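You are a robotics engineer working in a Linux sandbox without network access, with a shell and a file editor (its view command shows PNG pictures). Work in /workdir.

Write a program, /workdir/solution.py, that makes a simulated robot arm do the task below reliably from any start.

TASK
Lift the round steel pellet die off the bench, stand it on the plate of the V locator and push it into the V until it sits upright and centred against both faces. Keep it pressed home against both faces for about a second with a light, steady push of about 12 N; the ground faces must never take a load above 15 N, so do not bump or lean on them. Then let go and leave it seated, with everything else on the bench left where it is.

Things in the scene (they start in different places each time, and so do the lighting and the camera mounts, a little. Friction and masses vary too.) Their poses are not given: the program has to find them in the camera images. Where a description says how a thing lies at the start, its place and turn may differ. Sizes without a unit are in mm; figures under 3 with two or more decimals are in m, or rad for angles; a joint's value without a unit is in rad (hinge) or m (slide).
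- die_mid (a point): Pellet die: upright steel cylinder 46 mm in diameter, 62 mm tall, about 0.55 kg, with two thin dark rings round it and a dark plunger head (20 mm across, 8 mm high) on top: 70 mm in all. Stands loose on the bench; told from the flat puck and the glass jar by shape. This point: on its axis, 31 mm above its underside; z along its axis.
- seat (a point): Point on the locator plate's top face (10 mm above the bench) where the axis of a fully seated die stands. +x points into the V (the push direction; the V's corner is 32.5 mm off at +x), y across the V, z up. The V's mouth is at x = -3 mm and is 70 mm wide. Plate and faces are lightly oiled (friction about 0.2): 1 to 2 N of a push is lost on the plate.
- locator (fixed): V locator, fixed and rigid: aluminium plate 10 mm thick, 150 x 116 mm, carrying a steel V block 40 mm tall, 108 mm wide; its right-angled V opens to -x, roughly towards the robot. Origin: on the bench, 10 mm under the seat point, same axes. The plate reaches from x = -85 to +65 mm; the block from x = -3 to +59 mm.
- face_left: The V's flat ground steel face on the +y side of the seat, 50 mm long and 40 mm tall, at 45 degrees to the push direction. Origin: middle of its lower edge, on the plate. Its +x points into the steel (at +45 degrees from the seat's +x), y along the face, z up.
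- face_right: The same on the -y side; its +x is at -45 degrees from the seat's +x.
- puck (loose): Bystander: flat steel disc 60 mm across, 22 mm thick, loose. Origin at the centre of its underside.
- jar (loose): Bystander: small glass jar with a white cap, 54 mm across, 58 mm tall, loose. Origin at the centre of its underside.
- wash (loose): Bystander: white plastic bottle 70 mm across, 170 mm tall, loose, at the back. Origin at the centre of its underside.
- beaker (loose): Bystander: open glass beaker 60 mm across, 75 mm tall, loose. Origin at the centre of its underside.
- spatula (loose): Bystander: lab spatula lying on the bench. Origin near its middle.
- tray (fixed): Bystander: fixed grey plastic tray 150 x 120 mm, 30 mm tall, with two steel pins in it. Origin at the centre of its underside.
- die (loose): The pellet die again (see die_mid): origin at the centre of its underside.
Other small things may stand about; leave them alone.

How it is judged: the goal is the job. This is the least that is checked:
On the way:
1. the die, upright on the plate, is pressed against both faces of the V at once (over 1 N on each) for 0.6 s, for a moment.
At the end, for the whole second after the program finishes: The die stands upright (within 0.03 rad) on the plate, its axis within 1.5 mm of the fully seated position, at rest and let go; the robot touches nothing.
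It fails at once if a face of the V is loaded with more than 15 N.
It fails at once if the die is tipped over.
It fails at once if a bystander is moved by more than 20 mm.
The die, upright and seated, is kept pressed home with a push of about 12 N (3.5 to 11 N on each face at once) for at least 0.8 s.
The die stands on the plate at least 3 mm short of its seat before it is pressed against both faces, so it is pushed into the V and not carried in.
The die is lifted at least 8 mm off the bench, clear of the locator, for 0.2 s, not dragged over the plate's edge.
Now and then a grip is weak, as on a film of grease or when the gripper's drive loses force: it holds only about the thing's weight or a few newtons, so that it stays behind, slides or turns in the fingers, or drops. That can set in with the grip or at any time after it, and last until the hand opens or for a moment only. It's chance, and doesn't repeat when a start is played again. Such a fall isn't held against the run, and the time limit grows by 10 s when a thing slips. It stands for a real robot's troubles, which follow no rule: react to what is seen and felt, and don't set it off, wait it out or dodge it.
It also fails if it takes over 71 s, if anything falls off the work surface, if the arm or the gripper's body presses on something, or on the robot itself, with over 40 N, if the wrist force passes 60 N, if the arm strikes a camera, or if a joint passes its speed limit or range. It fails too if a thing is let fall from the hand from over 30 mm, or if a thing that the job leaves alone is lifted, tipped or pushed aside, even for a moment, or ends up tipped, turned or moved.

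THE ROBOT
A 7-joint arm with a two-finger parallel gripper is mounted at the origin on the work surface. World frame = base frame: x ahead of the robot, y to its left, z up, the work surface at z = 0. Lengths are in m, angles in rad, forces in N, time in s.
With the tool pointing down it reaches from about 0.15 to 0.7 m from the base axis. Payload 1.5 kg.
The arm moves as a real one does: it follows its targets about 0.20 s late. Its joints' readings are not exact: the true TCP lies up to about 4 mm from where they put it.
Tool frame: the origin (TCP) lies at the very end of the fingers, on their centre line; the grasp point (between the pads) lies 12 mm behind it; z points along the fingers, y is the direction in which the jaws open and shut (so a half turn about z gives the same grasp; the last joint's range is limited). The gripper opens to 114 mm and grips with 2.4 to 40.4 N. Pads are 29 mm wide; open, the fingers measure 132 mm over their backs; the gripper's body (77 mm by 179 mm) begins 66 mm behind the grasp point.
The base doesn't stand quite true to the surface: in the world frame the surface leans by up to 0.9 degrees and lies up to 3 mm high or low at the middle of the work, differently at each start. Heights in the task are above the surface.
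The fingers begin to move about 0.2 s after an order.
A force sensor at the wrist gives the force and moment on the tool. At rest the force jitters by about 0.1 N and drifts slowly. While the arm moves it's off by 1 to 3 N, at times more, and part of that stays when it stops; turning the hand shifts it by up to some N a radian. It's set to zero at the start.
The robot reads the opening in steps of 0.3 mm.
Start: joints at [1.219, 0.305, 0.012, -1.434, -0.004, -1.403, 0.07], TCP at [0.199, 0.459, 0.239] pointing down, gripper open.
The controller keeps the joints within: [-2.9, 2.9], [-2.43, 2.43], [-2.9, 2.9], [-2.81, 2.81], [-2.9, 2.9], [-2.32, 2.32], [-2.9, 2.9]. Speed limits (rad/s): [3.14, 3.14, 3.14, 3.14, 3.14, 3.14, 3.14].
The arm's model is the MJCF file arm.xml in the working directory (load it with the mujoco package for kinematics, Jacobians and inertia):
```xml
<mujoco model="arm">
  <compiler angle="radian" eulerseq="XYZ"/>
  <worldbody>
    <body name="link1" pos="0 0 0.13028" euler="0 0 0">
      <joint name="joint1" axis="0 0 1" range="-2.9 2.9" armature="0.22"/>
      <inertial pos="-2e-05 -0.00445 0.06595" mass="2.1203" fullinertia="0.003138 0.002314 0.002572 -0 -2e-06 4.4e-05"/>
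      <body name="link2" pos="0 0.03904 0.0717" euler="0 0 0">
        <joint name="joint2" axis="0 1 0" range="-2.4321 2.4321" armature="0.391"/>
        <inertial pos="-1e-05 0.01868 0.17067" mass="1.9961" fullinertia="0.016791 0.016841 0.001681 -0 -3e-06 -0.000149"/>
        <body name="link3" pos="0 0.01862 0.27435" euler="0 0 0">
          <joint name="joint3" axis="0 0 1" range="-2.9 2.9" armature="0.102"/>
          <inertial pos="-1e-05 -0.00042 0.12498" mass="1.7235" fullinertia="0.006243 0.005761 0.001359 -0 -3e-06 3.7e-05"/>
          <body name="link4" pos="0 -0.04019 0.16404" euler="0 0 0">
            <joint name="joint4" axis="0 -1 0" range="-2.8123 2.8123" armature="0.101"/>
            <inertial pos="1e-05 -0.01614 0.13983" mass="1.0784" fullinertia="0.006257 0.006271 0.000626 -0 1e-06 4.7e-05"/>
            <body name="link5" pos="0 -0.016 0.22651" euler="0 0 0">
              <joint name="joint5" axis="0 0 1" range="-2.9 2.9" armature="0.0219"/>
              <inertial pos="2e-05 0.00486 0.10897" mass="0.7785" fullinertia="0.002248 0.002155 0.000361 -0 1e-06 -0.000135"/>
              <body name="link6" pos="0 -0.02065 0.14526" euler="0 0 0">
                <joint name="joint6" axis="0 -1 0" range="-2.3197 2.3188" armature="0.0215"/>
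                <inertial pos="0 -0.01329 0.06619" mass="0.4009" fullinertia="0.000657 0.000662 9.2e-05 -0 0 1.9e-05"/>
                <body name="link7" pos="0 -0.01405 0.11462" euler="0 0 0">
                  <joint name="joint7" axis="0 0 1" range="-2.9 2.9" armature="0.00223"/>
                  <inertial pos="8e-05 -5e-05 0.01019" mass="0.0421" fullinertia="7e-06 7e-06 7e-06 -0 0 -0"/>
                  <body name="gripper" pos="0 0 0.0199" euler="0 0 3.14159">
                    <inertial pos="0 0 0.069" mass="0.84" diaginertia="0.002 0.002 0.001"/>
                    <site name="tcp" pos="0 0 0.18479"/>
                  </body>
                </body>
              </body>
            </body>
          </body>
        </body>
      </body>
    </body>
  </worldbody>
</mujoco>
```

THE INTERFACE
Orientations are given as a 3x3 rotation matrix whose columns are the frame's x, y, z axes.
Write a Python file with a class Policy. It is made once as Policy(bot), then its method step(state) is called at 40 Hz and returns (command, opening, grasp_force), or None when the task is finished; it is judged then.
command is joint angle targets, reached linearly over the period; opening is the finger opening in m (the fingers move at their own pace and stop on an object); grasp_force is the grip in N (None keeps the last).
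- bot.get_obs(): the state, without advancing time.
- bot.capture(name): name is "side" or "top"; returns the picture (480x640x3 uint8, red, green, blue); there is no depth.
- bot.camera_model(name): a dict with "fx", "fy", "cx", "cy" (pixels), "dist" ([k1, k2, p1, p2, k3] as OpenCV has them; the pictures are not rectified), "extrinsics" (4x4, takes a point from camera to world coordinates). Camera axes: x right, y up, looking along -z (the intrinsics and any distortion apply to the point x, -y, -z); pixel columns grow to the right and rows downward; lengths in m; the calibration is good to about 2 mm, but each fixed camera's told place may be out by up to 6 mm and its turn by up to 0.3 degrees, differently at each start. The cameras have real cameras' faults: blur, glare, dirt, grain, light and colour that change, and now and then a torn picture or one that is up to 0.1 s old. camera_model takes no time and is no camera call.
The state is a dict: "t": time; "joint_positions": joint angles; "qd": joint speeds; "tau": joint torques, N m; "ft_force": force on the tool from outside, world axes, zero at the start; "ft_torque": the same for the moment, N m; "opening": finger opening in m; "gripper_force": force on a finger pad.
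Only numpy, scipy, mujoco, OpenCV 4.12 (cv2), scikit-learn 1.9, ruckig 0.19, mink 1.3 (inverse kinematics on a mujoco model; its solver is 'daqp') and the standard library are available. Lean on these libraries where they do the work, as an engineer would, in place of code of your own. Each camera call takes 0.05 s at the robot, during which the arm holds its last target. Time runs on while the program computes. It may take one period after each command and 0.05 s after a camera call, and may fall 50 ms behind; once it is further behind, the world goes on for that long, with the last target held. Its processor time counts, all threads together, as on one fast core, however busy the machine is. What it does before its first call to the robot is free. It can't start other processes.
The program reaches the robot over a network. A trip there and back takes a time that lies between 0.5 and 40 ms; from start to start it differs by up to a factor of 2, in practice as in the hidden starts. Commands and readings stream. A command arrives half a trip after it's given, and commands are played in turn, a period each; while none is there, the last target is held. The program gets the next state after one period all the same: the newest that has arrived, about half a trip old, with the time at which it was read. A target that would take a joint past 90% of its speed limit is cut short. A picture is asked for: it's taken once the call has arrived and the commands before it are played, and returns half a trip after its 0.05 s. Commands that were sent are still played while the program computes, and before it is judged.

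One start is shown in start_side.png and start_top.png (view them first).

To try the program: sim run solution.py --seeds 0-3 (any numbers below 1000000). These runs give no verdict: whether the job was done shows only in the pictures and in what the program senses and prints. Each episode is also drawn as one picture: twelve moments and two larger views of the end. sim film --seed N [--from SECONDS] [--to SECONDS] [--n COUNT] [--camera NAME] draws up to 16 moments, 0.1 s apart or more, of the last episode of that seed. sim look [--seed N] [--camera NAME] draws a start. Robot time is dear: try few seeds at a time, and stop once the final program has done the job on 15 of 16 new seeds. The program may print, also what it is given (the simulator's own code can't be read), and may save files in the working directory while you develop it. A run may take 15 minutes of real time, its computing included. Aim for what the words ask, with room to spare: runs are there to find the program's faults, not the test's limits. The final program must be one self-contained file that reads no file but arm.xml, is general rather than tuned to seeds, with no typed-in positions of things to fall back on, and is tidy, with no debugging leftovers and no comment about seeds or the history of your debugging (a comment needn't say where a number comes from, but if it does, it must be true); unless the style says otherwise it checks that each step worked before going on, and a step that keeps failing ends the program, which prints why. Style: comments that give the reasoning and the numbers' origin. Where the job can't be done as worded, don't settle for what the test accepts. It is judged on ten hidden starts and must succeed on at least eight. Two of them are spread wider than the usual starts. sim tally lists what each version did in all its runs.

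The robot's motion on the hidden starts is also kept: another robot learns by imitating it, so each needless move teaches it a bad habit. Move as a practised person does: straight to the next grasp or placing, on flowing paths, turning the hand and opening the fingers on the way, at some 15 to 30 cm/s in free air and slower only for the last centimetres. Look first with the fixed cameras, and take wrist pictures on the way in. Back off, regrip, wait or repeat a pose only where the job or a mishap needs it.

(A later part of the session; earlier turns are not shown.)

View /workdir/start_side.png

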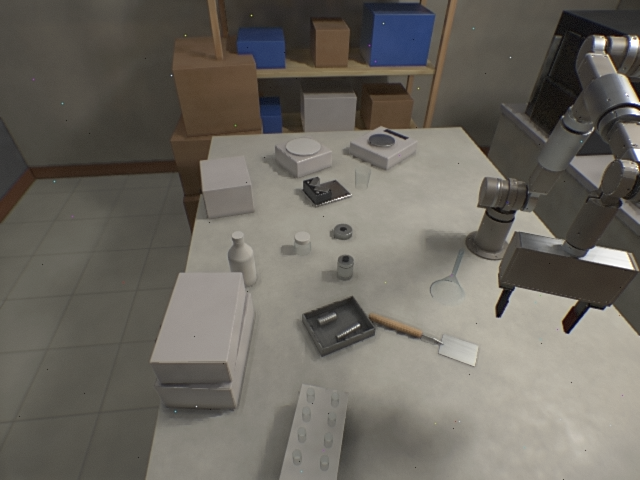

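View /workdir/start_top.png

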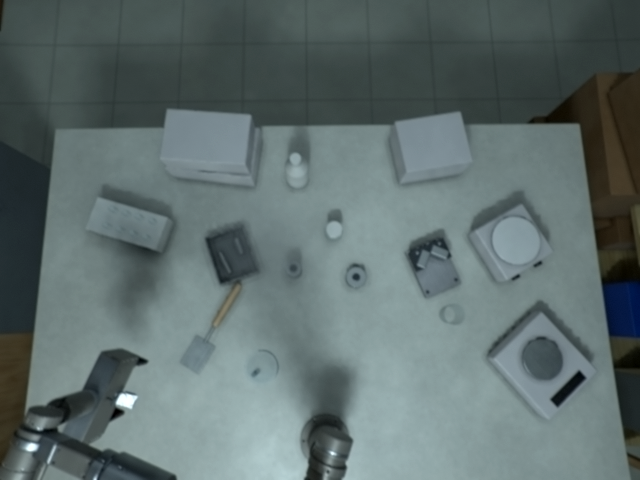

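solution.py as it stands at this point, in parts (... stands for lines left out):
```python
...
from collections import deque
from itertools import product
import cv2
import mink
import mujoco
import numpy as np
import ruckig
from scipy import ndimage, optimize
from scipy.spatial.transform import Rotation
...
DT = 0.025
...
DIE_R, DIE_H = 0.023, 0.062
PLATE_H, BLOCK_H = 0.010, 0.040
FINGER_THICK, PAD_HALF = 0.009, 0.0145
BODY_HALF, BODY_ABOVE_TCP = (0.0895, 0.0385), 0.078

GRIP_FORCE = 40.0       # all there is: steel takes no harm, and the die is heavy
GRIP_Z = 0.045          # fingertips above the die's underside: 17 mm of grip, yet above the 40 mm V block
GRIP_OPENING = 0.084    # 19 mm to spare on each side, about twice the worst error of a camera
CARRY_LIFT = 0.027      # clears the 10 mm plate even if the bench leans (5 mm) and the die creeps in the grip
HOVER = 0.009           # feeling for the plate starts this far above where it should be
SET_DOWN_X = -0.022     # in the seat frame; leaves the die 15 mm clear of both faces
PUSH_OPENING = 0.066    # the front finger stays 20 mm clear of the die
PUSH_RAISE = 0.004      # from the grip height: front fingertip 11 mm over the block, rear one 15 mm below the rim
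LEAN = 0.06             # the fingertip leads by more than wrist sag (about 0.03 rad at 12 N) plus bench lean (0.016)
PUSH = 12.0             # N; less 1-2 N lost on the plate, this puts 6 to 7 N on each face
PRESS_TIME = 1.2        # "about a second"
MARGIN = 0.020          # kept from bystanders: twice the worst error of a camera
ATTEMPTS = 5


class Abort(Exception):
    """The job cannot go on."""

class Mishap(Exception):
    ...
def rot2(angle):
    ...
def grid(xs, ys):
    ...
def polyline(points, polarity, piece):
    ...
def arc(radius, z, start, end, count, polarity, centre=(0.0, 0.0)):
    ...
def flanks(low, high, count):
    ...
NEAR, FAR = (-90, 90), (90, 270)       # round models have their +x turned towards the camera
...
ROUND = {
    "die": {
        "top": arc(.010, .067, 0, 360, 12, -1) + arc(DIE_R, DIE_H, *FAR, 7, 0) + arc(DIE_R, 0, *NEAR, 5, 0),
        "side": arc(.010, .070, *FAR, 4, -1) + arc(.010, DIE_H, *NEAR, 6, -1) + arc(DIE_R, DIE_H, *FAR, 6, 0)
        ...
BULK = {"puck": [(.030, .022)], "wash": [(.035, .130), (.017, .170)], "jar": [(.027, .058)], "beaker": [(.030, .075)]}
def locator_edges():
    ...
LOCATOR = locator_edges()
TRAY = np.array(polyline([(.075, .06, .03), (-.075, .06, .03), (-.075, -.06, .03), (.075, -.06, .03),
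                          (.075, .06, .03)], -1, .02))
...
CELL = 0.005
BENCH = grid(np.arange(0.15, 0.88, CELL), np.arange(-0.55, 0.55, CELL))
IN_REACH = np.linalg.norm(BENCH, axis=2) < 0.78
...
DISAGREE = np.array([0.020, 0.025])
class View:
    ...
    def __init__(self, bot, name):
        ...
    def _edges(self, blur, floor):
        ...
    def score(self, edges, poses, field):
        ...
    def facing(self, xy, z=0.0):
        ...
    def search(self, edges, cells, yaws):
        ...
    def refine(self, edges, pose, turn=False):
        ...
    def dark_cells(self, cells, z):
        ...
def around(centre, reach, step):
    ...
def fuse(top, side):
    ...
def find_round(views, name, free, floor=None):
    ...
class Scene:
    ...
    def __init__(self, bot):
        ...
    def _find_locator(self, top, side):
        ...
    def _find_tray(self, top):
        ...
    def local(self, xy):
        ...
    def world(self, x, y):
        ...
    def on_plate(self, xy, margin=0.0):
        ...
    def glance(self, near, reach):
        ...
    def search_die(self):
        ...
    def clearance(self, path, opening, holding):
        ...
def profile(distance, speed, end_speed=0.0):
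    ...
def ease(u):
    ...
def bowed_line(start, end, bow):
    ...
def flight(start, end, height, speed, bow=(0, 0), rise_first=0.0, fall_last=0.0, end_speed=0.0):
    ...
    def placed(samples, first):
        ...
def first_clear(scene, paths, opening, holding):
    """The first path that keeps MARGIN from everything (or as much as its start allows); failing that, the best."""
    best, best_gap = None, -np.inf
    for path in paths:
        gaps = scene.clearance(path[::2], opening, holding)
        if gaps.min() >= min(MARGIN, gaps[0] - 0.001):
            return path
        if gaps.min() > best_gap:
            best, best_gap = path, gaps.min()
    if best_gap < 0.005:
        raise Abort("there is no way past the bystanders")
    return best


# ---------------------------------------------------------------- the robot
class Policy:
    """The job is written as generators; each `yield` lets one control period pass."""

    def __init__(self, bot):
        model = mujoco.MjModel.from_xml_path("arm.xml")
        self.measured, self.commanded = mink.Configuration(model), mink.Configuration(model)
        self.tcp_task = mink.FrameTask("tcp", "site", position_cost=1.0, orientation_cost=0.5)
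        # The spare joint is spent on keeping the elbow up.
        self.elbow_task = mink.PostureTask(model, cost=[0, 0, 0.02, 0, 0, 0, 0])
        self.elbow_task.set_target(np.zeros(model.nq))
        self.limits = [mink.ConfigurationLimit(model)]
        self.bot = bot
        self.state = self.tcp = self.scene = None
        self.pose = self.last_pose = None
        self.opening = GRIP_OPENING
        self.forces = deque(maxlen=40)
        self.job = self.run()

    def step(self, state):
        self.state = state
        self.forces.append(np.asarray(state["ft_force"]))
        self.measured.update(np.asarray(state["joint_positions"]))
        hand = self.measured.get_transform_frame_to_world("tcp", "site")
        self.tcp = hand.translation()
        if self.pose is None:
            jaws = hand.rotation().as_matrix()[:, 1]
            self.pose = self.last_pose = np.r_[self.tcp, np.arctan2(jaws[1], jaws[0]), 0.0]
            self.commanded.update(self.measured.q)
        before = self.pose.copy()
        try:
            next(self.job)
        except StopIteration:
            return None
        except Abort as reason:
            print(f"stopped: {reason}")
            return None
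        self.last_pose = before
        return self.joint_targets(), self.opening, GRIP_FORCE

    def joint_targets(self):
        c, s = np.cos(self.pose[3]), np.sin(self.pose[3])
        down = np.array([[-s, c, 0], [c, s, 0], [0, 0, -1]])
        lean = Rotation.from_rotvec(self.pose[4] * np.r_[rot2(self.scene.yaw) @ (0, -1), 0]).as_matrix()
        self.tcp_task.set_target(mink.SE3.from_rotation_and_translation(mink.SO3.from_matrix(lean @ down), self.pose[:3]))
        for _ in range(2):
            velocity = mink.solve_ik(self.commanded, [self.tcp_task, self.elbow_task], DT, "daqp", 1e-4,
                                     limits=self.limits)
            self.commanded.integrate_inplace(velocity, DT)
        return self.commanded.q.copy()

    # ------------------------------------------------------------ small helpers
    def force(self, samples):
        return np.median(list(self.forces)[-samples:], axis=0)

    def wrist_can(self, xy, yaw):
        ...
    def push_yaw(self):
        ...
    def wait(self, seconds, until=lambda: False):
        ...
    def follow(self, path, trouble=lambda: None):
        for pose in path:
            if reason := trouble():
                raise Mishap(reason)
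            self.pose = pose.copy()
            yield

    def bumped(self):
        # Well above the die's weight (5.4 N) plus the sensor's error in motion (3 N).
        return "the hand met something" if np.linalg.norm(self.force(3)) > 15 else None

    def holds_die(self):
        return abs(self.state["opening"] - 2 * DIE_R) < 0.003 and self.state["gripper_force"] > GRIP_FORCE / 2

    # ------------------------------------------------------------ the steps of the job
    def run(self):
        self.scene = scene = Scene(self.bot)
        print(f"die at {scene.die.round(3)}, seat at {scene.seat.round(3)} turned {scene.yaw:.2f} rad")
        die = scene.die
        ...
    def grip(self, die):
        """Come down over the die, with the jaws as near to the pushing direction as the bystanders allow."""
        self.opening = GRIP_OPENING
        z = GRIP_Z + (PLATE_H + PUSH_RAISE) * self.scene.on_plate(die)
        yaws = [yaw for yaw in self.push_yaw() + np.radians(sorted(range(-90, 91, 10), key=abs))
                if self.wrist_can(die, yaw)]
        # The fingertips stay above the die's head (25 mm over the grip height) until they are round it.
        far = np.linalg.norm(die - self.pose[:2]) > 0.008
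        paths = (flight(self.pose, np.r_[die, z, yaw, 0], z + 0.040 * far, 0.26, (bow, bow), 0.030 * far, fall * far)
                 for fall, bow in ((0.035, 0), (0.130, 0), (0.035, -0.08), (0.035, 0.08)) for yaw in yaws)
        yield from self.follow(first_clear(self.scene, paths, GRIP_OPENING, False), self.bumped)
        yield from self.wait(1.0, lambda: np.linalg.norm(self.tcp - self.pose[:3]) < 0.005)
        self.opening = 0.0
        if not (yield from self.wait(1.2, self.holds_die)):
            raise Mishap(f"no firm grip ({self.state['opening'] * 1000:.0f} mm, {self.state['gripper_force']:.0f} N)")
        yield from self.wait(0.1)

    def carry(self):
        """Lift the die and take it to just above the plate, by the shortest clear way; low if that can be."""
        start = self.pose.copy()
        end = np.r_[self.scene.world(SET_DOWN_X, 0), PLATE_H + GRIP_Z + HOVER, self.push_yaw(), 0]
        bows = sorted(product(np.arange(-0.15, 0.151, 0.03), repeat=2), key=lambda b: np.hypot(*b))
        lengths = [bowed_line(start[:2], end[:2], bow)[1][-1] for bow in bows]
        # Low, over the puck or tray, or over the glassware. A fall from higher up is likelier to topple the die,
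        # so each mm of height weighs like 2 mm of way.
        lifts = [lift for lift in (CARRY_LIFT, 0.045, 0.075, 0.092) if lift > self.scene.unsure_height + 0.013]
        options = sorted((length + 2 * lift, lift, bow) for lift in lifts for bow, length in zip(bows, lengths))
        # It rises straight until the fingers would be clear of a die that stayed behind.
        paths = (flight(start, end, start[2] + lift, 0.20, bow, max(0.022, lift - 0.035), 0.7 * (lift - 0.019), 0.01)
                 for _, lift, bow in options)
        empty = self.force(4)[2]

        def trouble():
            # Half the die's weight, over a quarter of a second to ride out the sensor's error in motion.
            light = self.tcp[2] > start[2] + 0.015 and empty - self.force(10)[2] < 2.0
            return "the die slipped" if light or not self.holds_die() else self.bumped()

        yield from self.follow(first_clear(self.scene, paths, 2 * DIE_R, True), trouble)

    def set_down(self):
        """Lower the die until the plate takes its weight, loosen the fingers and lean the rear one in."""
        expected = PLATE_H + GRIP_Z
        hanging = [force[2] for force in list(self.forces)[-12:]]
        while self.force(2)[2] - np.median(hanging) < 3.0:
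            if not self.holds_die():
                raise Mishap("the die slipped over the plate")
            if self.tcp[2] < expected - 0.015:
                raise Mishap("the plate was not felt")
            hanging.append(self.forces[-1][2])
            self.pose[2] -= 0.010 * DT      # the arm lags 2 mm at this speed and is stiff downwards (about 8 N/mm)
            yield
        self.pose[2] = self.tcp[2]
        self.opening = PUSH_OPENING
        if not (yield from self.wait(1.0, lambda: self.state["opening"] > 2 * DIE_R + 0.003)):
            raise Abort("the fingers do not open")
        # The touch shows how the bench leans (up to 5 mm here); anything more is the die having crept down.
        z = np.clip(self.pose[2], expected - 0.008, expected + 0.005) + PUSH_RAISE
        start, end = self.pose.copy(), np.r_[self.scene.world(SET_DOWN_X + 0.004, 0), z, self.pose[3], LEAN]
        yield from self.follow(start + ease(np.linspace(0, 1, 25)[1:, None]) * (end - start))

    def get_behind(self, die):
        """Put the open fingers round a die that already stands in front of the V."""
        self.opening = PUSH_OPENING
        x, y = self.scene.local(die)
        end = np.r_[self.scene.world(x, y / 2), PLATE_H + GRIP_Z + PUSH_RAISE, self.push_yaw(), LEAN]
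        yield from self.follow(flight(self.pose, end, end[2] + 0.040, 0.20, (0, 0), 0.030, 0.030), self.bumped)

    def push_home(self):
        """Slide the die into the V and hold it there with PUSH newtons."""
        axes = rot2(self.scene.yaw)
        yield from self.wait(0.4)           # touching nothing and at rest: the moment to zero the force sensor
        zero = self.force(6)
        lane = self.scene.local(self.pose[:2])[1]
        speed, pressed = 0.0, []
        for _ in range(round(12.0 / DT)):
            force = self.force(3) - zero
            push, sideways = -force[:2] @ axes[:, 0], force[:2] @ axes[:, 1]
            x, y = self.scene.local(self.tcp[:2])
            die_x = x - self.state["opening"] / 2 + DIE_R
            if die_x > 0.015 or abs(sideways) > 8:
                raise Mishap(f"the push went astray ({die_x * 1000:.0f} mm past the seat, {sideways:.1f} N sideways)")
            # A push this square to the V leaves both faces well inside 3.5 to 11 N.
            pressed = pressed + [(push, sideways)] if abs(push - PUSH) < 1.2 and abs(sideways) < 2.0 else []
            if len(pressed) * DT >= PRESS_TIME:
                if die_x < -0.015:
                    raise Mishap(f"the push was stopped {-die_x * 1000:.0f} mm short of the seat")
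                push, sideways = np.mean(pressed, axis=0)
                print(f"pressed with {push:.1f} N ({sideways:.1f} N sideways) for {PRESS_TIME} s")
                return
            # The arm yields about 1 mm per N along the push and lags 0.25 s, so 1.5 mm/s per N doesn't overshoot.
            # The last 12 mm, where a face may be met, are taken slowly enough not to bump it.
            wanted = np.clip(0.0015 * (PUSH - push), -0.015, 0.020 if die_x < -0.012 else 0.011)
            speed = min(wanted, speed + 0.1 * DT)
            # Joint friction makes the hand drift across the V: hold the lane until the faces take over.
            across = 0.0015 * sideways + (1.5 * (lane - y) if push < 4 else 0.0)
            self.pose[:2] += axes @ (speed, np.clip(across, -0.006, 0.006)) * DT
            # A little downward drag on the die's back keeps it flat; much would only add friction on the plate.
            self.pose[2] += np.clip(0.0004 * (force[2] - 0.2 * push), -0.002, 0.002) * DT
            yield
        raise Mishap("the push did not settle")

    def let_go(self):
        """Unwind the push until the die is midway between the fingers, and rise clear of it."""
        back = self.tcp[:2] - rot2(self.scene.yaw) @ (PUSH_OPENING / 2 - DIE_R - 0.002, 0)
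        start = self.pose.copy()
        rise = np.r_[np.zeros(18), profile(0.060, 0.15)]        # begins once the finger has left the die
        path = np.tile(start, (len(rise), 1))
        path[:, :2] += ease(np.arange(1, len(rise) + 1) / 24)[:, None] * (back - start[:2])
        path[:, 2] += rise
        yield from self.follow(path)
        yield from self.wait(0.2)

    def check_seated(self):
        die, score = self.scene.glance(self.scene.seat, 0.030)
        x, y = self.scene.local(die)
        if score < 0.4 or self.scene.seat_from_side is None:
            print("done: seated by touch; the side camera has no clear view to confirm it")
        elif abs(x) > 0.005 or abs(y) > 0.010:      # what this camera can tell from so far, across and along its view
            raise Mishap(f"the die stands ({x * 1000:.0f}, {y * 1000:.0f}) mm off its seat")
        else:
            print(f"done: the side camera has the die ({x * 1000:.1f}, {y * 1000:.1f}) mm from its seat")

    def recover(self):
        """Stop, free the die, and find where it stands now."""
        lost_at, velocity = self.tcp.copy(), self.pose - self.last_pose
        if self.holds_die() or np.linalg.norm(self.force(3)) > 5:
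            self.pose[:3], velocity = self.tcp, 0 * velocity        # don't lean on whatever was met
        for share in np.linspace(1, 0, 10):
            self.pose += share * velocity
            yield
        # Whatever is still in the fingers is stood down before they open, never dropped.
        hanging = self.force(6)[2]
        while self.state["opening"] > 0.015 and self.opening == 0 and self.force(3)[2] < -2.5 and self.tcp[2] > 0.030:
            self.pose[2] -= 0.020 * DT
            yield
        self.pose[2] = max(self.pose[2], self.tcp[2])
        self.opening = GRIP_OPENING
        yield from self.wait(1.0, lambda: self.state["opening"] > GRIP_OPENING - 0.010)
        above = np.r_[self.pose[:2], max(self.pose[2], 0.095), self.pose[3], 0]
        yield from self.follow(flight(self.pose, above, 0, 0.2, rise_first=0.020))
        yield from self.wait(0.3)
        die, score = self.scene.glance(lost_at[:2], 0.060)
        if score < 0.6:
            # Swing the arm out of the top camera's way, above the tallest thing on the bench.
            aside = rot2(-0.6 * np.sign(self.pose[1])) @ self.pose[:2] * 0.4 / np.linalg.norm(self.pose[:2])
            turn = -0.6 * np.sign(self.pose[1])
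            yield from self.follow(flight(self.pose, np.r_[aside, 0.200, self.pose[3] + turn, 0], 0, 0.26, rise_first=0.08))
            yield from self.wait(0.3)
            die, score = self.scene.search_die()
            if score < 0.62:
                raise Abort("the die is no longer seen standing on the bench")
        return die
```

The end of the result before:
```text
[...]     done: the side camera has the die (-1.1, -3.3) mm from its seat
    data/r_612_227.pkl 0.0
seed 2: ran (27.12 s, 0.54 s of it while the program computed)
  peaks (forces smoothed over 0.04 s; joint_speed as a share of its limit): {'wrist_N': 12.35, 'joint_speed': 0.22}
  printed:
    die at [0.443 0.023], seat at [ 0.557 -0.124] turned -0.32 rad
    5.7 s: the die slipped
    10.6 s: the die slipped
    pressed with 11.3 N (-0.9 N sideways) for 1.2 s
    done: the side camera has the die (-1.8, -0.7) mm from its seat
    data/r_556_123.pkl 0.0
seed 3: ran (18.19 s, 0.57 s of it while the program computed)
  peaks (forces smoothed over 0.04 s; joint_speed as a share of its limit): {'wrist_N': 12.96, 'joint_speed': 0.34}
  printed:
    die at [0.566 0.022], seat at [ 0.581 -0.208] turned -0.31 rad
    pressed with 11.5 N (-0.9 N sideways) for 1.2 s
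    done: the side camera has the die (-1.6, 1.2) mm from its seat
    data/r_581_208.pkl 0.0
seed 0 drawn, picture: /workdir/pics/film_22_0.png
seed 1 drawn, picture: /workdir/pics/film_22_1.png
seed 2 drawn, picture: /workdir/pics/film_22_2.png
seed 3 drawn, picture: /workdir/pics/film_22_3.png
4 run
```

```bash
cd /workdir; python3 dev/plot.py data/r_576_312.pkl pics/a.png 3;python3 dev/plot.py data/r_556_123.pkl pics/b.png 3
```

View /workdir/pics/a.png

View /workdir/pics/b.png

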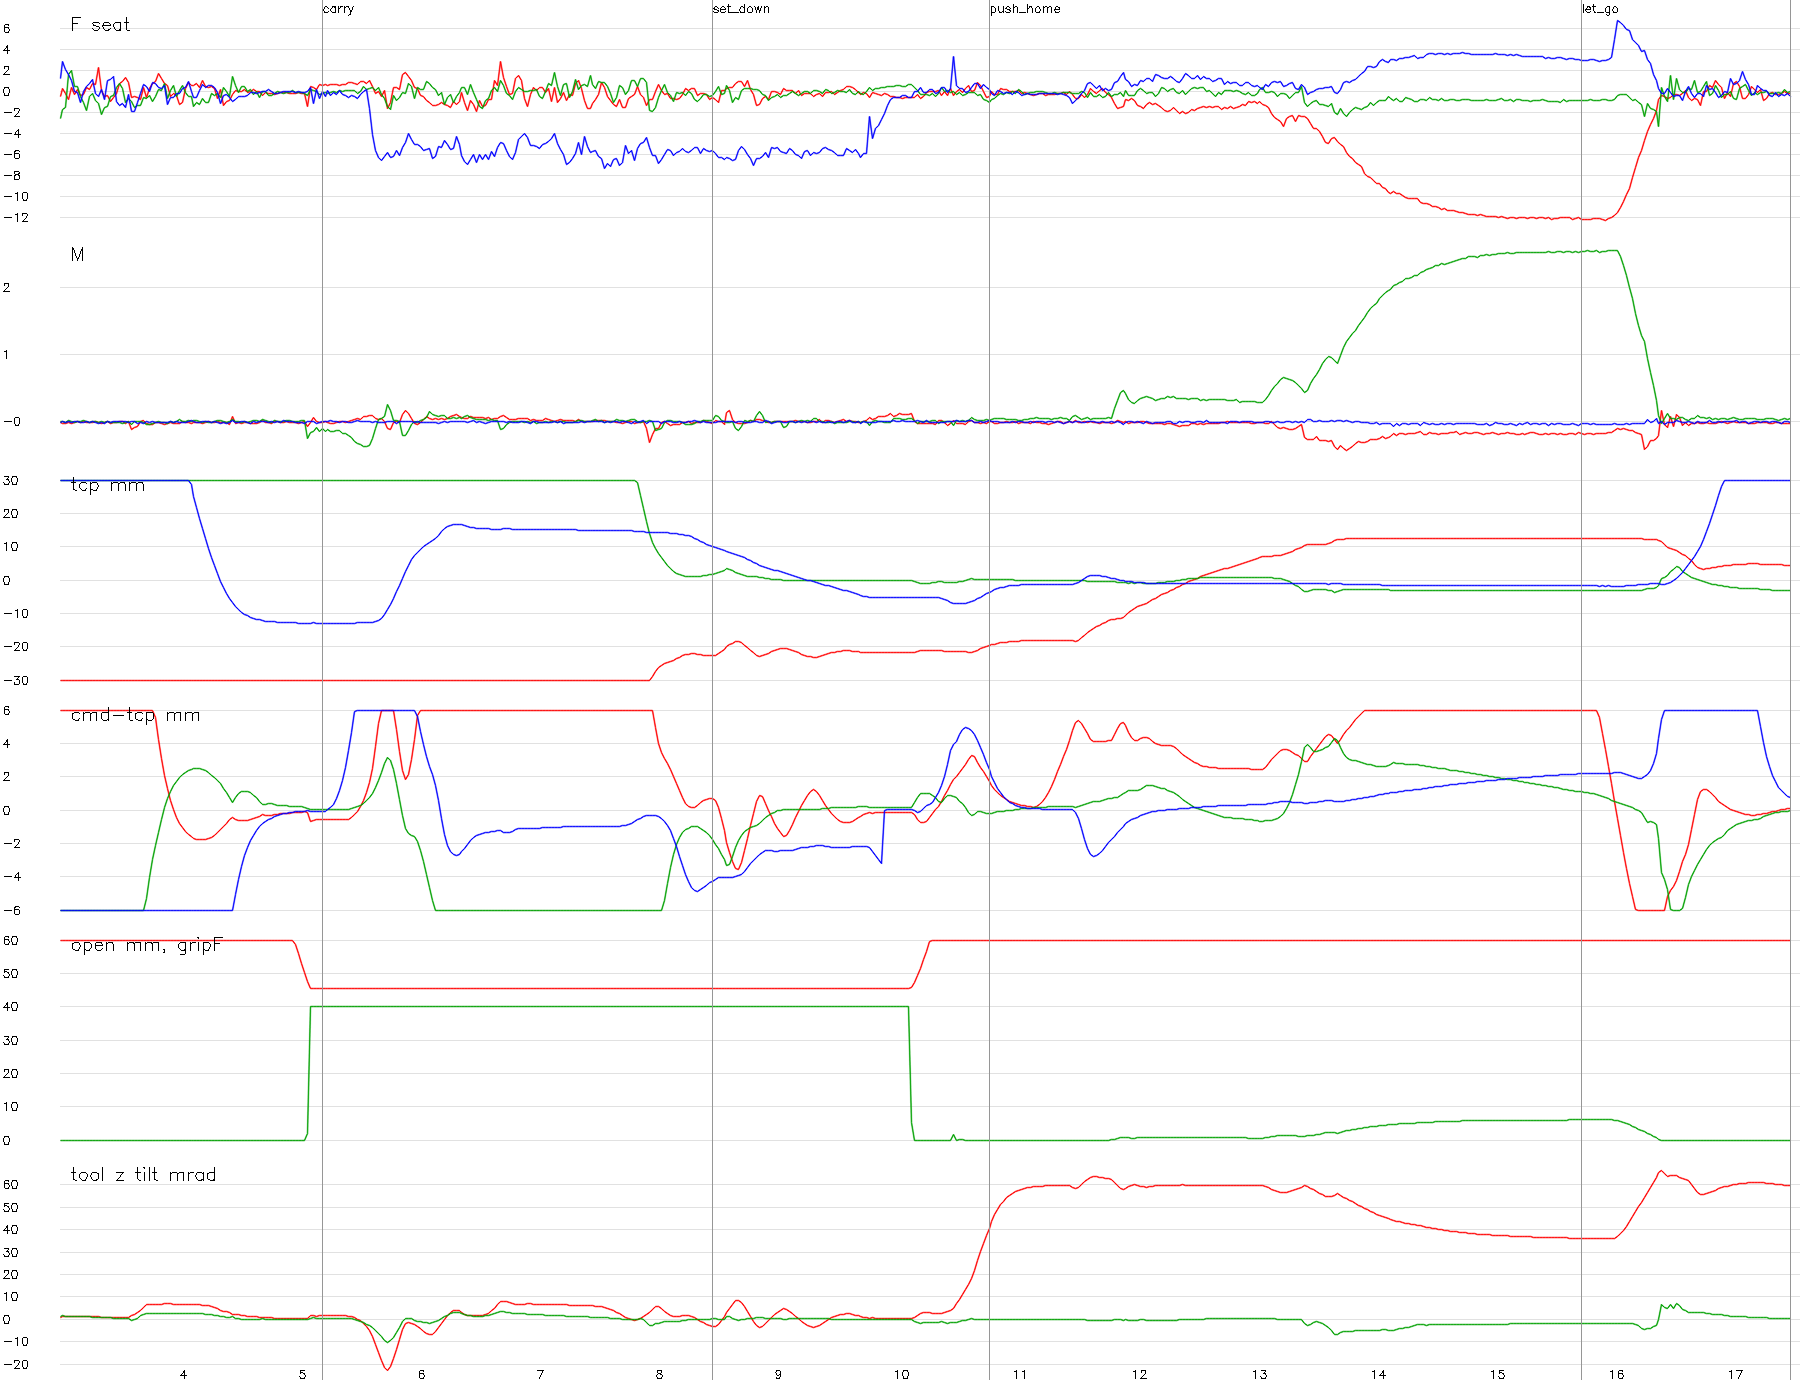

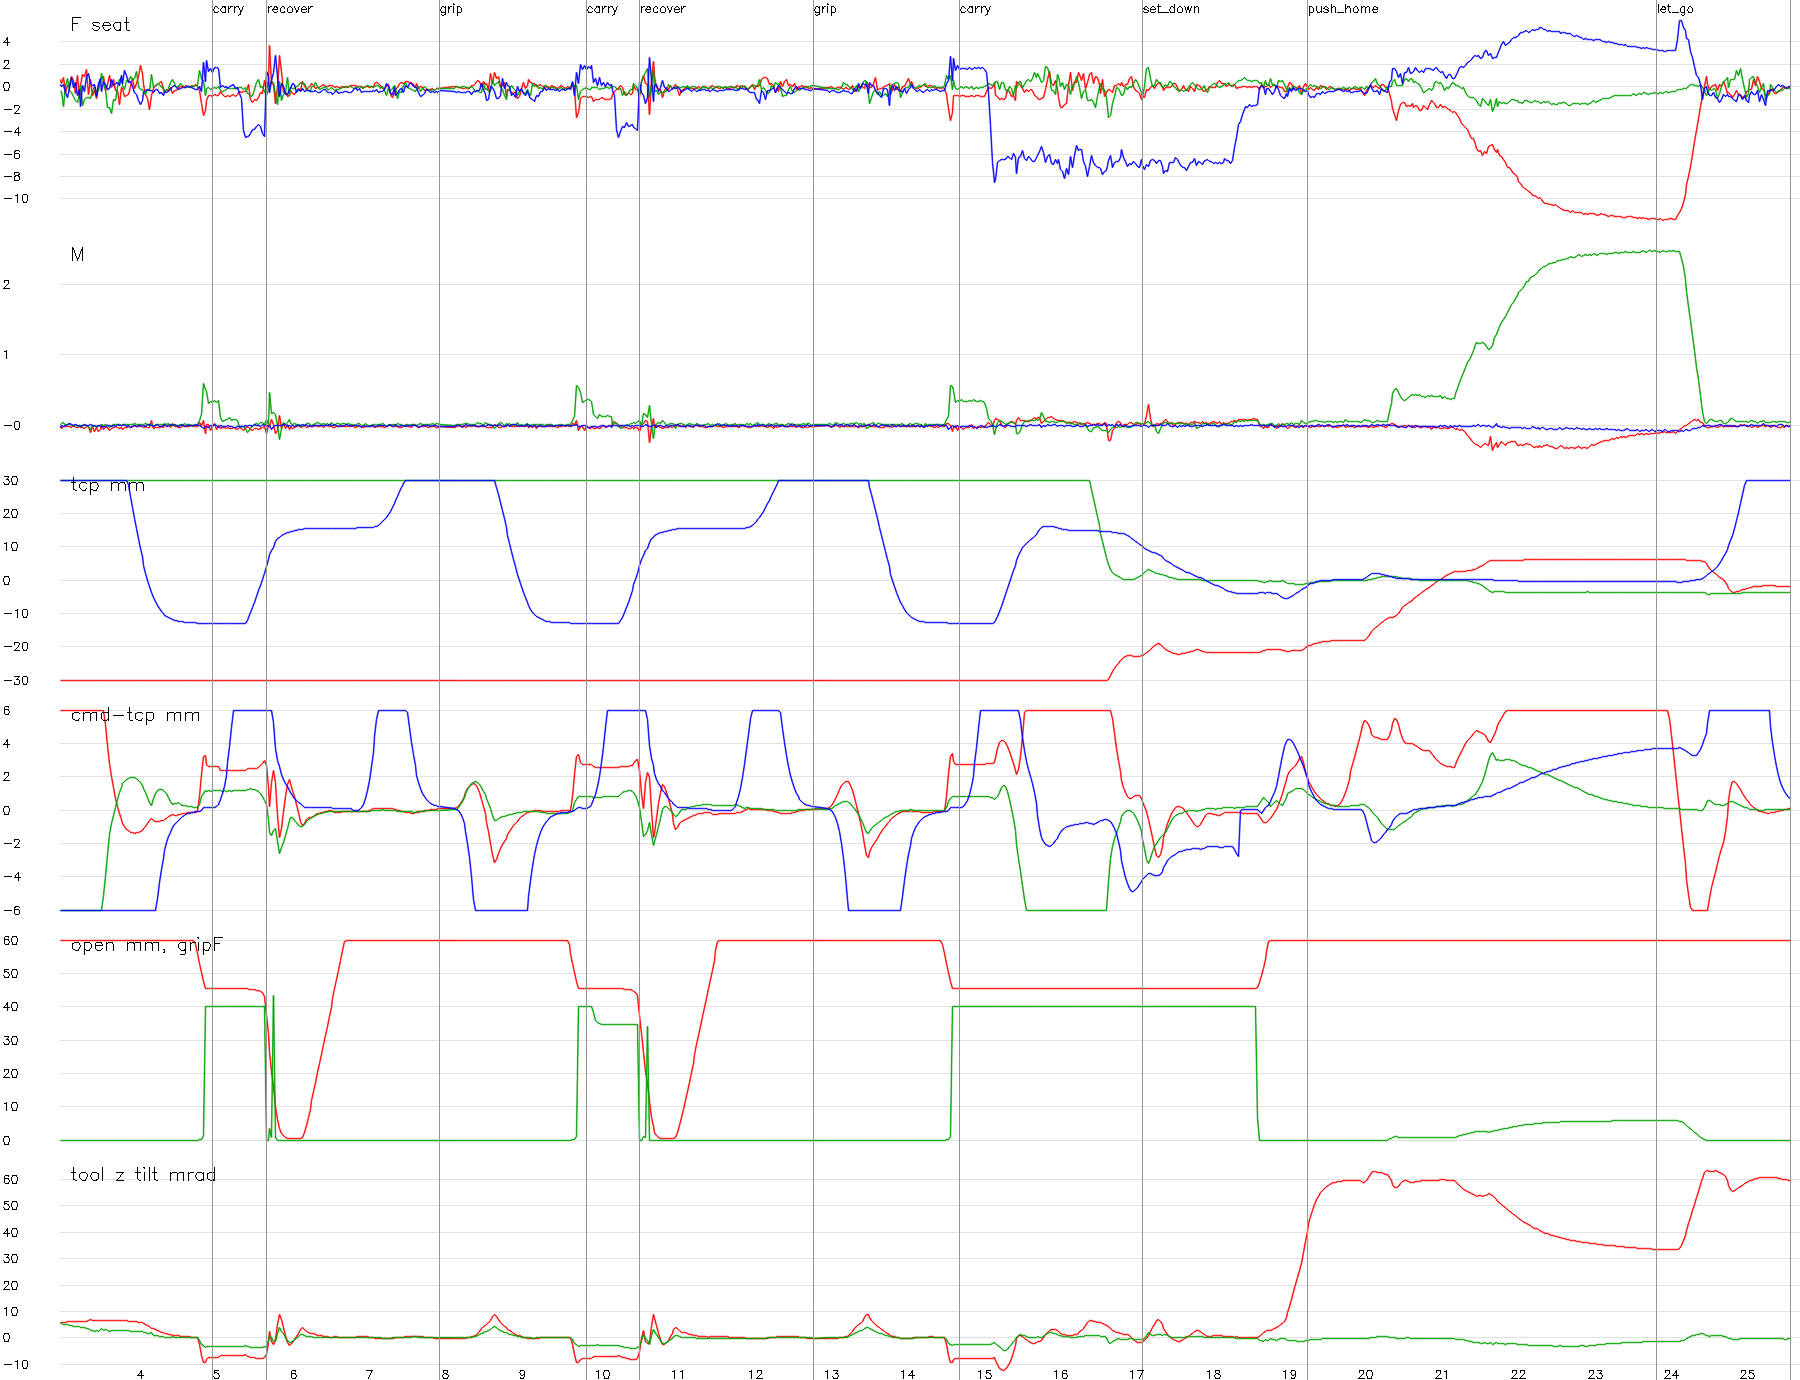

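```bash
cd /workdir; cat > dev/an.py <<'E'
import numpy as np,pickle,glob,sys
for f in sys.argv[1:] or sorted(glob.glob('data/r_*.pkl')):
    log,caps,seat,yaw=pickle.load(open(f,'rb'))[:4]
    c,s=np.cos(yaw),np.sin(yaw);Q=np.array([[c,-s,0],[s,c,0],[0,0,1]]);A=lambda k:np.array([l[k] for l in log])
    F,M,P,ph,op=A('ft_force')@Q,A('ft_torque')@Q,(A('tcp')-np.r_[seat,0])@Q*1e3,A('ph'),A('opening')
    if not (ph=='push_home').any(): print(f,'no push');continue
    ip=np.where(ph=='push_home')[0];z=slice(ip[0]+10,ip[0]+16);F0,M0=F[z].mean(0),M[z].mean(0);F-=F0;M-=M0
    isd=np.where((ph=='set_down')&(F[:,2]<-4))[0];isd=isd[isd>isd[-1]-24] if len(isd) else isd
    W=-F[isd,2].mean();yh=-M[isd,0].mean()/W*1e3
    pr=ip[-F[ip,0]>10.8];f_,m=F[pr].mean(0),M[pr].mean(0);yp=(m[2]+.025*f_[1])/-f_[0]*1e3
    sd=np.where(ph=='set_down')[0];fr=sd[op[sd]>.05]
    print(f,'W %.1f yhang %.1f ypress %.1f tcp'%(W,yh,yp),P[pr].mean(0).round(1),'diex %.1f'%(P[pr,0].mean()-op[pr].mean()*500+23),'F',f_.round(1),'lever %.0f'%((m[1]-.025*f_[2])/-f_[0]*1e3),'touch z %.1f'%(P[isd[-1],2] if len(isd) else 0),'maxFz free %.1f'%(F[fr,2].max() if len(fr) else 0),'peak %.1f'%(-F[ip,0]).max(),'t>10.8 %.2f'%(len(pr)*.025))
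E
python3 dev/an.py
```

```text
data/r_556_123.pkl W 6.1 yhang -8.2 ypress -6.2 tcp [ 6.1 -3.6 57.4] diex -4.0 F [-11.3  -0.9   4.4] lever 200 touch z 54.1 maxFz free 0.5 peak 11.7 t>10.8 1.23
data/r_576_312.pkl W 5.5 yhang -4.1 ypress -4.1 tcp [12.5 -3.3 56.2] diex 2.5 F [-11.7  -0.8   3.7] lever 201 touch z 52.7 maxFz free 3.6 peak 12.0 t>10.8 1.20
data/r_581_208.pkl W 6.0 yhang 1.0 ypress 2.3 tcp [10.7 -3.5 58.1] diex 0.7 F [-11.4  -0.9   4.4] lever 203 touch z 54.5 maxFz free 0.9 peak 11.8 t>10.8 1.20
data/r_612_227.pkl W 5.2 yhang -11.6 ypress -10.1 tcp [12.5 -2.5 58.1] diex 2.5 F [-11.4   0.4   2.8] lever 199 touch z 54.9 maxFz free 0.9 peak 11.8 t>10.8 1.20
```

```bash
cd /workdir; python3 - <<'E'
import numpy as np,pickle,glob
for f in sorted(glob.glob('data/r_*.pkl')):
    log,caps,seat,yaw=pickle.load(open(f,'rb'))[:4];A=lambda k:np.array([l[k] for l in log]);ph,op=A('ph'),A('opening')
    Mx=A('ft_torque')[:,:2]@[np.cos(yaw),np.sin(yaw)];ip=np.where(ph=='push_home')[0];z=Mx[ip[0]+10:ip[0]+16].mean()
    sd=np.where(ph=='set_down')[0];o=sd[op[sd]>.049][0];g=np.where((ph=='grip')&(op>.08))[0][-1]
    print('zero error mm: pre-grasp %.1f  after opening %.1f'%((np.median(Mx[g-6:g])-z)/5.5e-3,(np.median(Mx[o+1:o+8])-z)/5.5e-3))
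s=open('solution.py').read()
def R(a,b):
    global s
    assert s.count(a)==1,a
    s=s.replace(a,b)
R('''SET_DOWN_X = -0.022     # in the seat frame; leaves the die 15 mm clear of both faces
PUSH_OPENING = 0.066    # the front finger stays 20 mm clear of the die
''','''SET_DOWN_X = -0.026     # in the seat frame; leaves the die 18 mm clear of both faces
PUSH_OPENING = 0.058    # frees the die by 6 mm a side, while the front finger is still inside the V's mouth
''')
R('PRESS_TIME = 1.2 ','PRESS_TIME = 1.0 ')
R('GRIP_OPENING = 0.084    # 19 mm to spare on each side, about twice the worst error of a camera','GRIP_OPENING = 0.084    # 19 mm to spare on each side; a camera may be 12 mm out and the arm 4 mm')
R('MARGIN = 0.020          # kept from bystanders: twice the worst error of a camera','MARGIN = 0.020          # kept from bystanders, for the same errors')
R('''        self.forces = deque(maxlen=40)
''','''        self.wrenches = deque(maxlen=40)
        self.unloaded = 0.0         # vertical force read with nothing in the hand
''')
R('self.forces.append(np.asarray(state["ft_force"]))','self.wrenches.append(np.r_[state["ft_force"], state["ft_torque"]])')
R('''    def force(self, samples):
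        return np.median(list(self.forces)[-samples:], axis=0)
''','''    def wrench(self, samples):
        return np.median(list(self.wrenches)[-samples:], axis=0)

    def force(self, samples):
        return self.wrench(samples)[:3]

    def load(self, samples):
        """The weight that hangs in the hand."""
        return self.unloaded - self.force(samples)[2]
''')
R('''    def holds_die(self):
        return abs(self.state["opening"] - 2 * DIE_R) < 0.003 and self.state["gripper_force"] > GRIP_FORCE / 2
''','''    def die_between_fingers(self):
        return abs(self.state["opening"] - 2 * DIE_R) < 0.003

    def grip_firm(self):
        return self.die_between_fingers() and self.state["gripper_force"] > GRIP_FORCE / 2
''')
R('''        self.opening = 0.0
        if not (yield from self.wait(1.2, self.holds_die)):''','''        self.opening = 0.0
        yield from self.wait(0.25)          # the fingers are not there yet
        self.unloaded = self.force(8)[2]
        if not (yield from self.wait(1.0, self.grip_firm)):''')
R('''        empty = self.force(4)[2]

        def trouble():
            # Half the die's weight, over a quarter of a second to ride out the sensor's error in motion.
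            light = self.tcp[2] > start[2] + 0.015 and empty - self.force(10)[2] < 2.0
            return "the die slipped" if light or not self.holds_die() else self.bumped()
''','''
        def trouble():
            # The weight is judged over a quarter of a second, to ride out the sensor's error in motion.
            if not self.die_between_fingers() or (self.tcp[2] > start[2] + 0.015 and self.load(10) < 2.0):
                return "the die slipped"
            # A fading grip is a reason to stand the die down, but not on a bystander or the plate's edge.
            below = np.r_[self.pose[:2], GRIP_Z, self.pose[3:]][None]
            if not self.grip_firm() and not self.scene.on_plate(self.pose[:2], 0.055) \\
                    and self.scene.clearance(below, GRIP_OPENING, True)[0] > 0.025:
                return "the grip went weak"
            return self.bumped()
''')
a=s.index('    def set_down(self):');b=s.index('    def get_behind')
s=s[:a]+'''    def set_down(self):
        """Lower the die until the plate takes its weight, loosen the fingers and lean the rear one in."""
        expected = PLATE_H + GRIP_Z
        hanging = list(self.wrenches)[-12:]
        while self.force(2)[2] - np.median(hanging, axis=0)[2] < 3.0:
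            if not self.die_between_fingers():
                raise Mishap("the die slipped over the plate")
            if self.tcp[2] < expected - 0.015:
                if self.load(10) > 2.5:
                    raise Mishap("the plate was not felt")
                break                       # it had crept down and has been standing for a while
            hanging.append(self.wrenches[-1])
            self.pose[2] -= 0.010 * DT      # the arm lags only 2 mm at this speed; it is stiff downwards
            yield
        self.pose[2] = self.tcp[2]
        self.opening = PUSH_OPENING
        # The touch shows how the bench leans (up to 5 mm here); anything more is the die having crept down.
        z = np.clip(self.pose[2], expected - 0.008, expected + 0.005) + PUSH_RAISE
        if not (yield from self.wait(1.0, lambda: self.state["opening"] > 2 * DIE_R + 0.003)):
            raise Abort("the fingers do not open")
        yield from self.shift(np.r_[self.pose[:2], z, self.pose[3:]], 0.2)
        # Moment over weight tells how far along the pads the die hung; aim the middle of the pad at it.
        weight = np.median(hanging[-24:], axis=0) - self.wrench(7)
        offset = np.clip(weight[3:5] @ rot2(self.scene.yaw)[:, 0] / min(weight[2], -4.0), -0.015, 0.015)
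        yield from self.shift(np.r_[self.scene.world(SET_DOWN_X, offset), z, self.pose[3], LEAN], 0.55)

'''+s[b:]
R('''    def bumped(self):''','''    def shift(self, end, seconds):
        """A small eased move."""
        shares = ease(np.linspace(0, 1, round(seconds / DT) + 1)[1:, None])
        yield from self.follow(self.pose + shares * (end - self.pose))

    def bumped(self):''')
R('''        self.opening = PUSH_OPENING
        x, y = self.scene.local(die)
        end = np.r_[self.scene.world(x, y / 2), PLATE_H + GRIP_Z + PUSH_RAISE, self.push_yaw(), LEAN]
        yield from self.follow(flight(self.pose, end, end[2] + 0.040, 0.20, (0, 0), 0.030, 0.030), self.bumped)
''','''        self.opening = GRIP_OPENING
        end = np.r_[die, PLATE_H + GRIP_Z + PUSH_RAISE, self.push_yaw(), LEAN]
        yield from self.follow(flight(self.pose, end, end[2] + 0.040, 0.20, (0, 0), 0.030, 0.030), self.bumped)
''')
a=s.index('    def push_home(self):');b=s.index('    def check_seated')
s=s[:a]+'''    def push_home(self):
        """Slide the die into the V, hold it there with PUSH newtons, and ease off."""
        axes = rot2(self.scene.yaw)
        yield from self.wait(0.35)          # touching nothing and at rest: the moment to zero the force sensor
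        zero = self.force(6)
        lane = self.scene.local(self.pose[:2])[1]
        speed, pressed, easing = 0.0, [], False
        for _ in range(round(12.0 / DT)):
            force = self.force(3) - zero
            push, sideways = -force[:2] @ axes[:, 0], force[:2] @ axes[:, 1]
            x, y = self.scene.local(self.tcp[:2])
            die_x = x - self.state["opening"] / 2 + DIE_R
            if die_x > 0.018 or abs(sideways) > 8:
                raise Mishap(f"the push went astray ({die_x * 1000:.0f} mm past the seat, {sideways:.1f} N sideways)")
            if easing:
                if push < 5.0:              # the commands already on their way take off the rest
                    return
                wanted = -0.018
            else:
                # A push this square to the V leaves both faces well inside 3.5 to 11 N.
                pressed = pressed + [(push, sideways)] if abs(push - PUSH) < 1.2 and abs(sideways) < 2.0 else []
                easing = len(pressed) >= round(PRESS_TIME / DT)
                if easing and die_x < -0.018:
                    raise Mishap(f"the push was stopped {-die_x * 1000:.0f} mm short of the seat")
                if easing:
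                    print("pressed with {:.1f} N, {:.1f} N of it sideways".format(*np.mean(pressed, axis=0)))
                # The arm yields about 1 mm per N along the push and lags 0.25 s, so this gain hardly overshoots.
                # The last 12 mm, where a face may be met, are taken slowly enough not to bump it.
                wanted = min(0.0018 * (PUSH - push), 0.020 if die_x < -0.012 else 0.012)
            speed = np.clip(wanted, speed - 0.15 * DT, speed + 0.1 * DT)
            # Joint friction makes the hand drift across the V: hold the lane until the faces take over.
            across = 0.0015 * sideways + (1.5 * (lane - y) if push < 3 else 0.0)
            self.pose[:2] += axes @ (speed, np.clip(across, -0.006, 0.006)) * DT
            # A little downward drag on the die's back keeps it flat; much would only add friction on the plate.
            self.pose[2] += np.clip(0.0004 * (force[2] - 0.2 * push), -0.002, 0.002) * DT
            yield
        raise Mishap("the push did not settle")

    def let_go(self):
        """Open the fingers, centre them on the die, and rise clear of it."""
        centre = self.tcp[:2] - rot2(self.scene.yaw) @ (self.state["opening"] / 2 - DIE_R - 0.002, 0)
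        self.opening = GRIP_OPENING
        rise = np.r_[np.zeros(6), profile(0.060, 0.15)]         # begins once the finger has left the die
        path = np.tile(self.pose, (len(rise), 1))
        path[:, :2] += ease(np.arange(1, len(rise) + 1) / 16)[:, None] * (centre - self.pose[:2])
        path[:, 2] += rise
        yield from self.follow(path)
        yield from self.wait(0.2)

'''+s[b:]
a=s.index('    def recover(self):')
s=s[:a]+'''    def recover(self):
        """Stop, free the die, and find where it stands now."""
        lost_at, velocity = self.tcp[:2].copy(), self.pose - self.last_pose
        if self.bumped() or np.linalg.norm(self.force(5)[:2]) > 6:
            self.pose[:3], velocity = self.tcp, 0 * velocity        # don't lean on whatever was met
        if not self.die_between_fingers():
            self.opening = GRIP_OPENING
        for share in np.linspace(1, 0, 10):
            self.pose += share * velocity
            yield
        # A die that is still in the fingers is stood down before they open, never dropped.
        if self.die_between_fingers() and self.load(8) > 2.5:
            while self.die_between_fingers() and self.load(3) > 2.5 and self.tcp[2] > GRIP_Z - 0.012:
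                self.pose[2] -= (0.050 if self.pose[2] > PLATE_H + GRIP_Z + HOVER else 0.015) * DT
                yield
            lost_at, self.pose[2] = self.tcp[:2].copy(), self.tcp[2]
        self.opening = GRIP_OPENING
        yield from self.wait(1.0, lambda: self.state["opening"] > GRIP_OPENING - 0.010)
        yield from self.wait(0.2)           # a fallen die may still be rocking
        die, score = self.scene.glance(lost_at, 0.060)
        if score < 0.55:
            # Swing the arm out of both cameras' way, above the tallest thing on the bench.
            turn = -0.6 * np.sign(self.pose[1])
            aside = rot2(turn) @ self.pose[:2] * 0.4 / np.linalg.norm(self.pose[:2])
            lookout = np.r_[aside, 0.200, self.pose[3] + turn, 0]
            yield from self.follow(flight(self.pose, lookout, 0, 0.26, rise_first=0.080))
            yield from self.wait(0.3)
            die, score = self.scene.search_die()
            if score < 0.62:
                raise Abort("the die is no longer seen standing")
        return die
'''
open('solution.py','w').write(s)
E
rm -rf data/old; mkdir data/old; mv data/r_* data/old; cat solution.py dev/tail.py > dev/x.py; sim run dev/x.py --seeds 4-9 | grep -v drawn; python3 dev/an.py
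```

```text
zero error mm: pre-grasp -0.9  after opening -0.5
zero error mm: pre-grasp -0.7  after opening -1.3
zero error mm: pre-grasp -0.5  after opening -1.5
zero error mm: pre-grasp 2.1  after opening -0.3
seed 4: ran (20.97 s, 0.33 s of it while the program computed)
  peaks (forces smoothed over 0.04 s; joint_speed as a share of its limit): {'wrist_N': 13.26, 'joint_speed': 0.27}
  printed:
    die at [0.694 0.093], seat at [ 0.624 -0.151] turned -0.34 rad
    5.3 s: the grip went weak
    pressed with 11.5 N, 0.1 N of it sideways
    done: the side camera has the die (4.8, 8.0) mm from its seat
    data/r_623_151.pkl 0.0
seed 5: ran (22.37 s, 0.38 s of it while the program computed)
  peaks (forces smoothed over 0.04 s; joint_speed as a share of its limit): {'wrist_N': 12.9, 'joint_speed': 0.28}
  printed:
    die at [ 0.525 -0.107], seat at [ 0.592 -0.3  ] turned 0.11 rad
    6.1 s: the die slipped
    pressed with 11.5 N, 0.6 N of it sideways
    done: the side camera has the die (3.6, -0.6) mm from its seat
    data/r_591_299.pkl 0.0
seed 6: ran (18.99 s, 0.4 s of it while the program computed)
  peaks (forces smoothed over 0.04 s; joint_speed as a share of its limit): {'wrist_N': 12.78, 'joint_speed': 0.25}
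  printed:
    die at [ 0.545 -0.148], seat at [ 0.614 -0.31 ] turned -0.09 rad
    pressed with 11.4 N, 1.4 N of it sideways
    done: the side camera has the die (0.7, -0.6) mm from its seat
    data/r_614_309.pkl 0.0
seed 7: ran (18.72 s, 0.41 s of it while the program computed)
  peaks (forces smoothed over 0.04 s; joint_speed as a share of its limit): {'wrist_N': 13.22, 'joint_speed': 0.21}
  printed:
    die at [ 0.594 -0.001], seat at [0.545 0.275] turned -0.22 rad
    pressed with 11.4 N, -0.3 N of it sideways
    done: the side camera has the die (-1.7, -1.8) mm from its seat
    data/r_544_274.pkl 0.0
seed 8: ran (19.74 s, 0.37 s of it while the program computed)
  peaks (forces smoothed over 0.04 s; joint_speed as a share of its limit): {'wrist_N': 12.71, 'joint_speed': 0.31}
  printed:
    die at [0.444 0.116], seat at [ 0.609 -0.303] turned 0.23 rad
    pressed with 11.2 N, 1.0 N of it sideways
    done: the side camera has the die (0.0, -1.2) mm from its seat
    data/r_609_302.pkl 0.0
seed 9: ran (18.09 s, 0.5 s of it while the program computed)
  peaks (forces smoothed over 0.04 s; joint_speed as a share of its limit): {'wrist_N': 12.88, 'joint_speed': 0.3}
  printed:
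    die at [0.478 0.035], seat at [0.541 0.313] turned 0.22 rad
    pressed with 11.5 N, -0.0 N of it sideways
    done: the side camera has the die (-0.4, -0.3) mm from its seat
    data/r_541_313.pkl 0.0
6 run
data/r_541_313.pkl W 6.2 yhang -6.0 ypress -1.6 tcp [ 3.1 -4.1 56.7] diex -3.0 F [-11.5  -0.    4.8] lever 196 touch z 53.2 maxFz free 0.7 peak 11.7 t>10.8 1.50
data/r_544_274.pkl W 5.9 yhang -2.4 ypress 1.7 tcp [ 9.  -3.5 61.8] diex 2.9 F [-11.4  -0.4   4.3] lever 202 touch z 58.1 maxFz free 0.1 peak 11.6 t>10.8 1.45
data/r_591_299.pkl W 4.2 yhang -3.4 ypress 2.2 tcp [  6.5 -10.   56.2] diex 0.5 F [-11.5   0.5   3.7] lever 196 touch z 52.9 maxFz free 0.8 peak 11.9 t>10.8 1.50
data/r_609_302.pkl W 4.4 yhang -1.3 ypress 0.0 tcp [ 8.7  0.8 58.9] diex 2.6 F [-11.4   1.1   2.7] lever 201 touch z 55.4 maxFz free 1.1 peak 11.8 t>10.8 1.58
data/r_614_309.pkl W 4.3 yhang -6.5 ypress 1.7 tcp [ 7.6 -3.3 57.9] diex 1.6 F [-11.3   1.4   3.1] lever 200 touch z 54.7 maxFz free 1.1 peak 11.5 t>10.8 1.50
data/r_623_151.pkl W 4.7 yhang -2.6 ypress -2.4 tcp [11.1 -1.1 60. ] diex 5.1 F [-11.6   0.1   4.7] lever 197 touch z 57.0 maxFz free 0.8 peak 11.8 t>10.8 1.45
```

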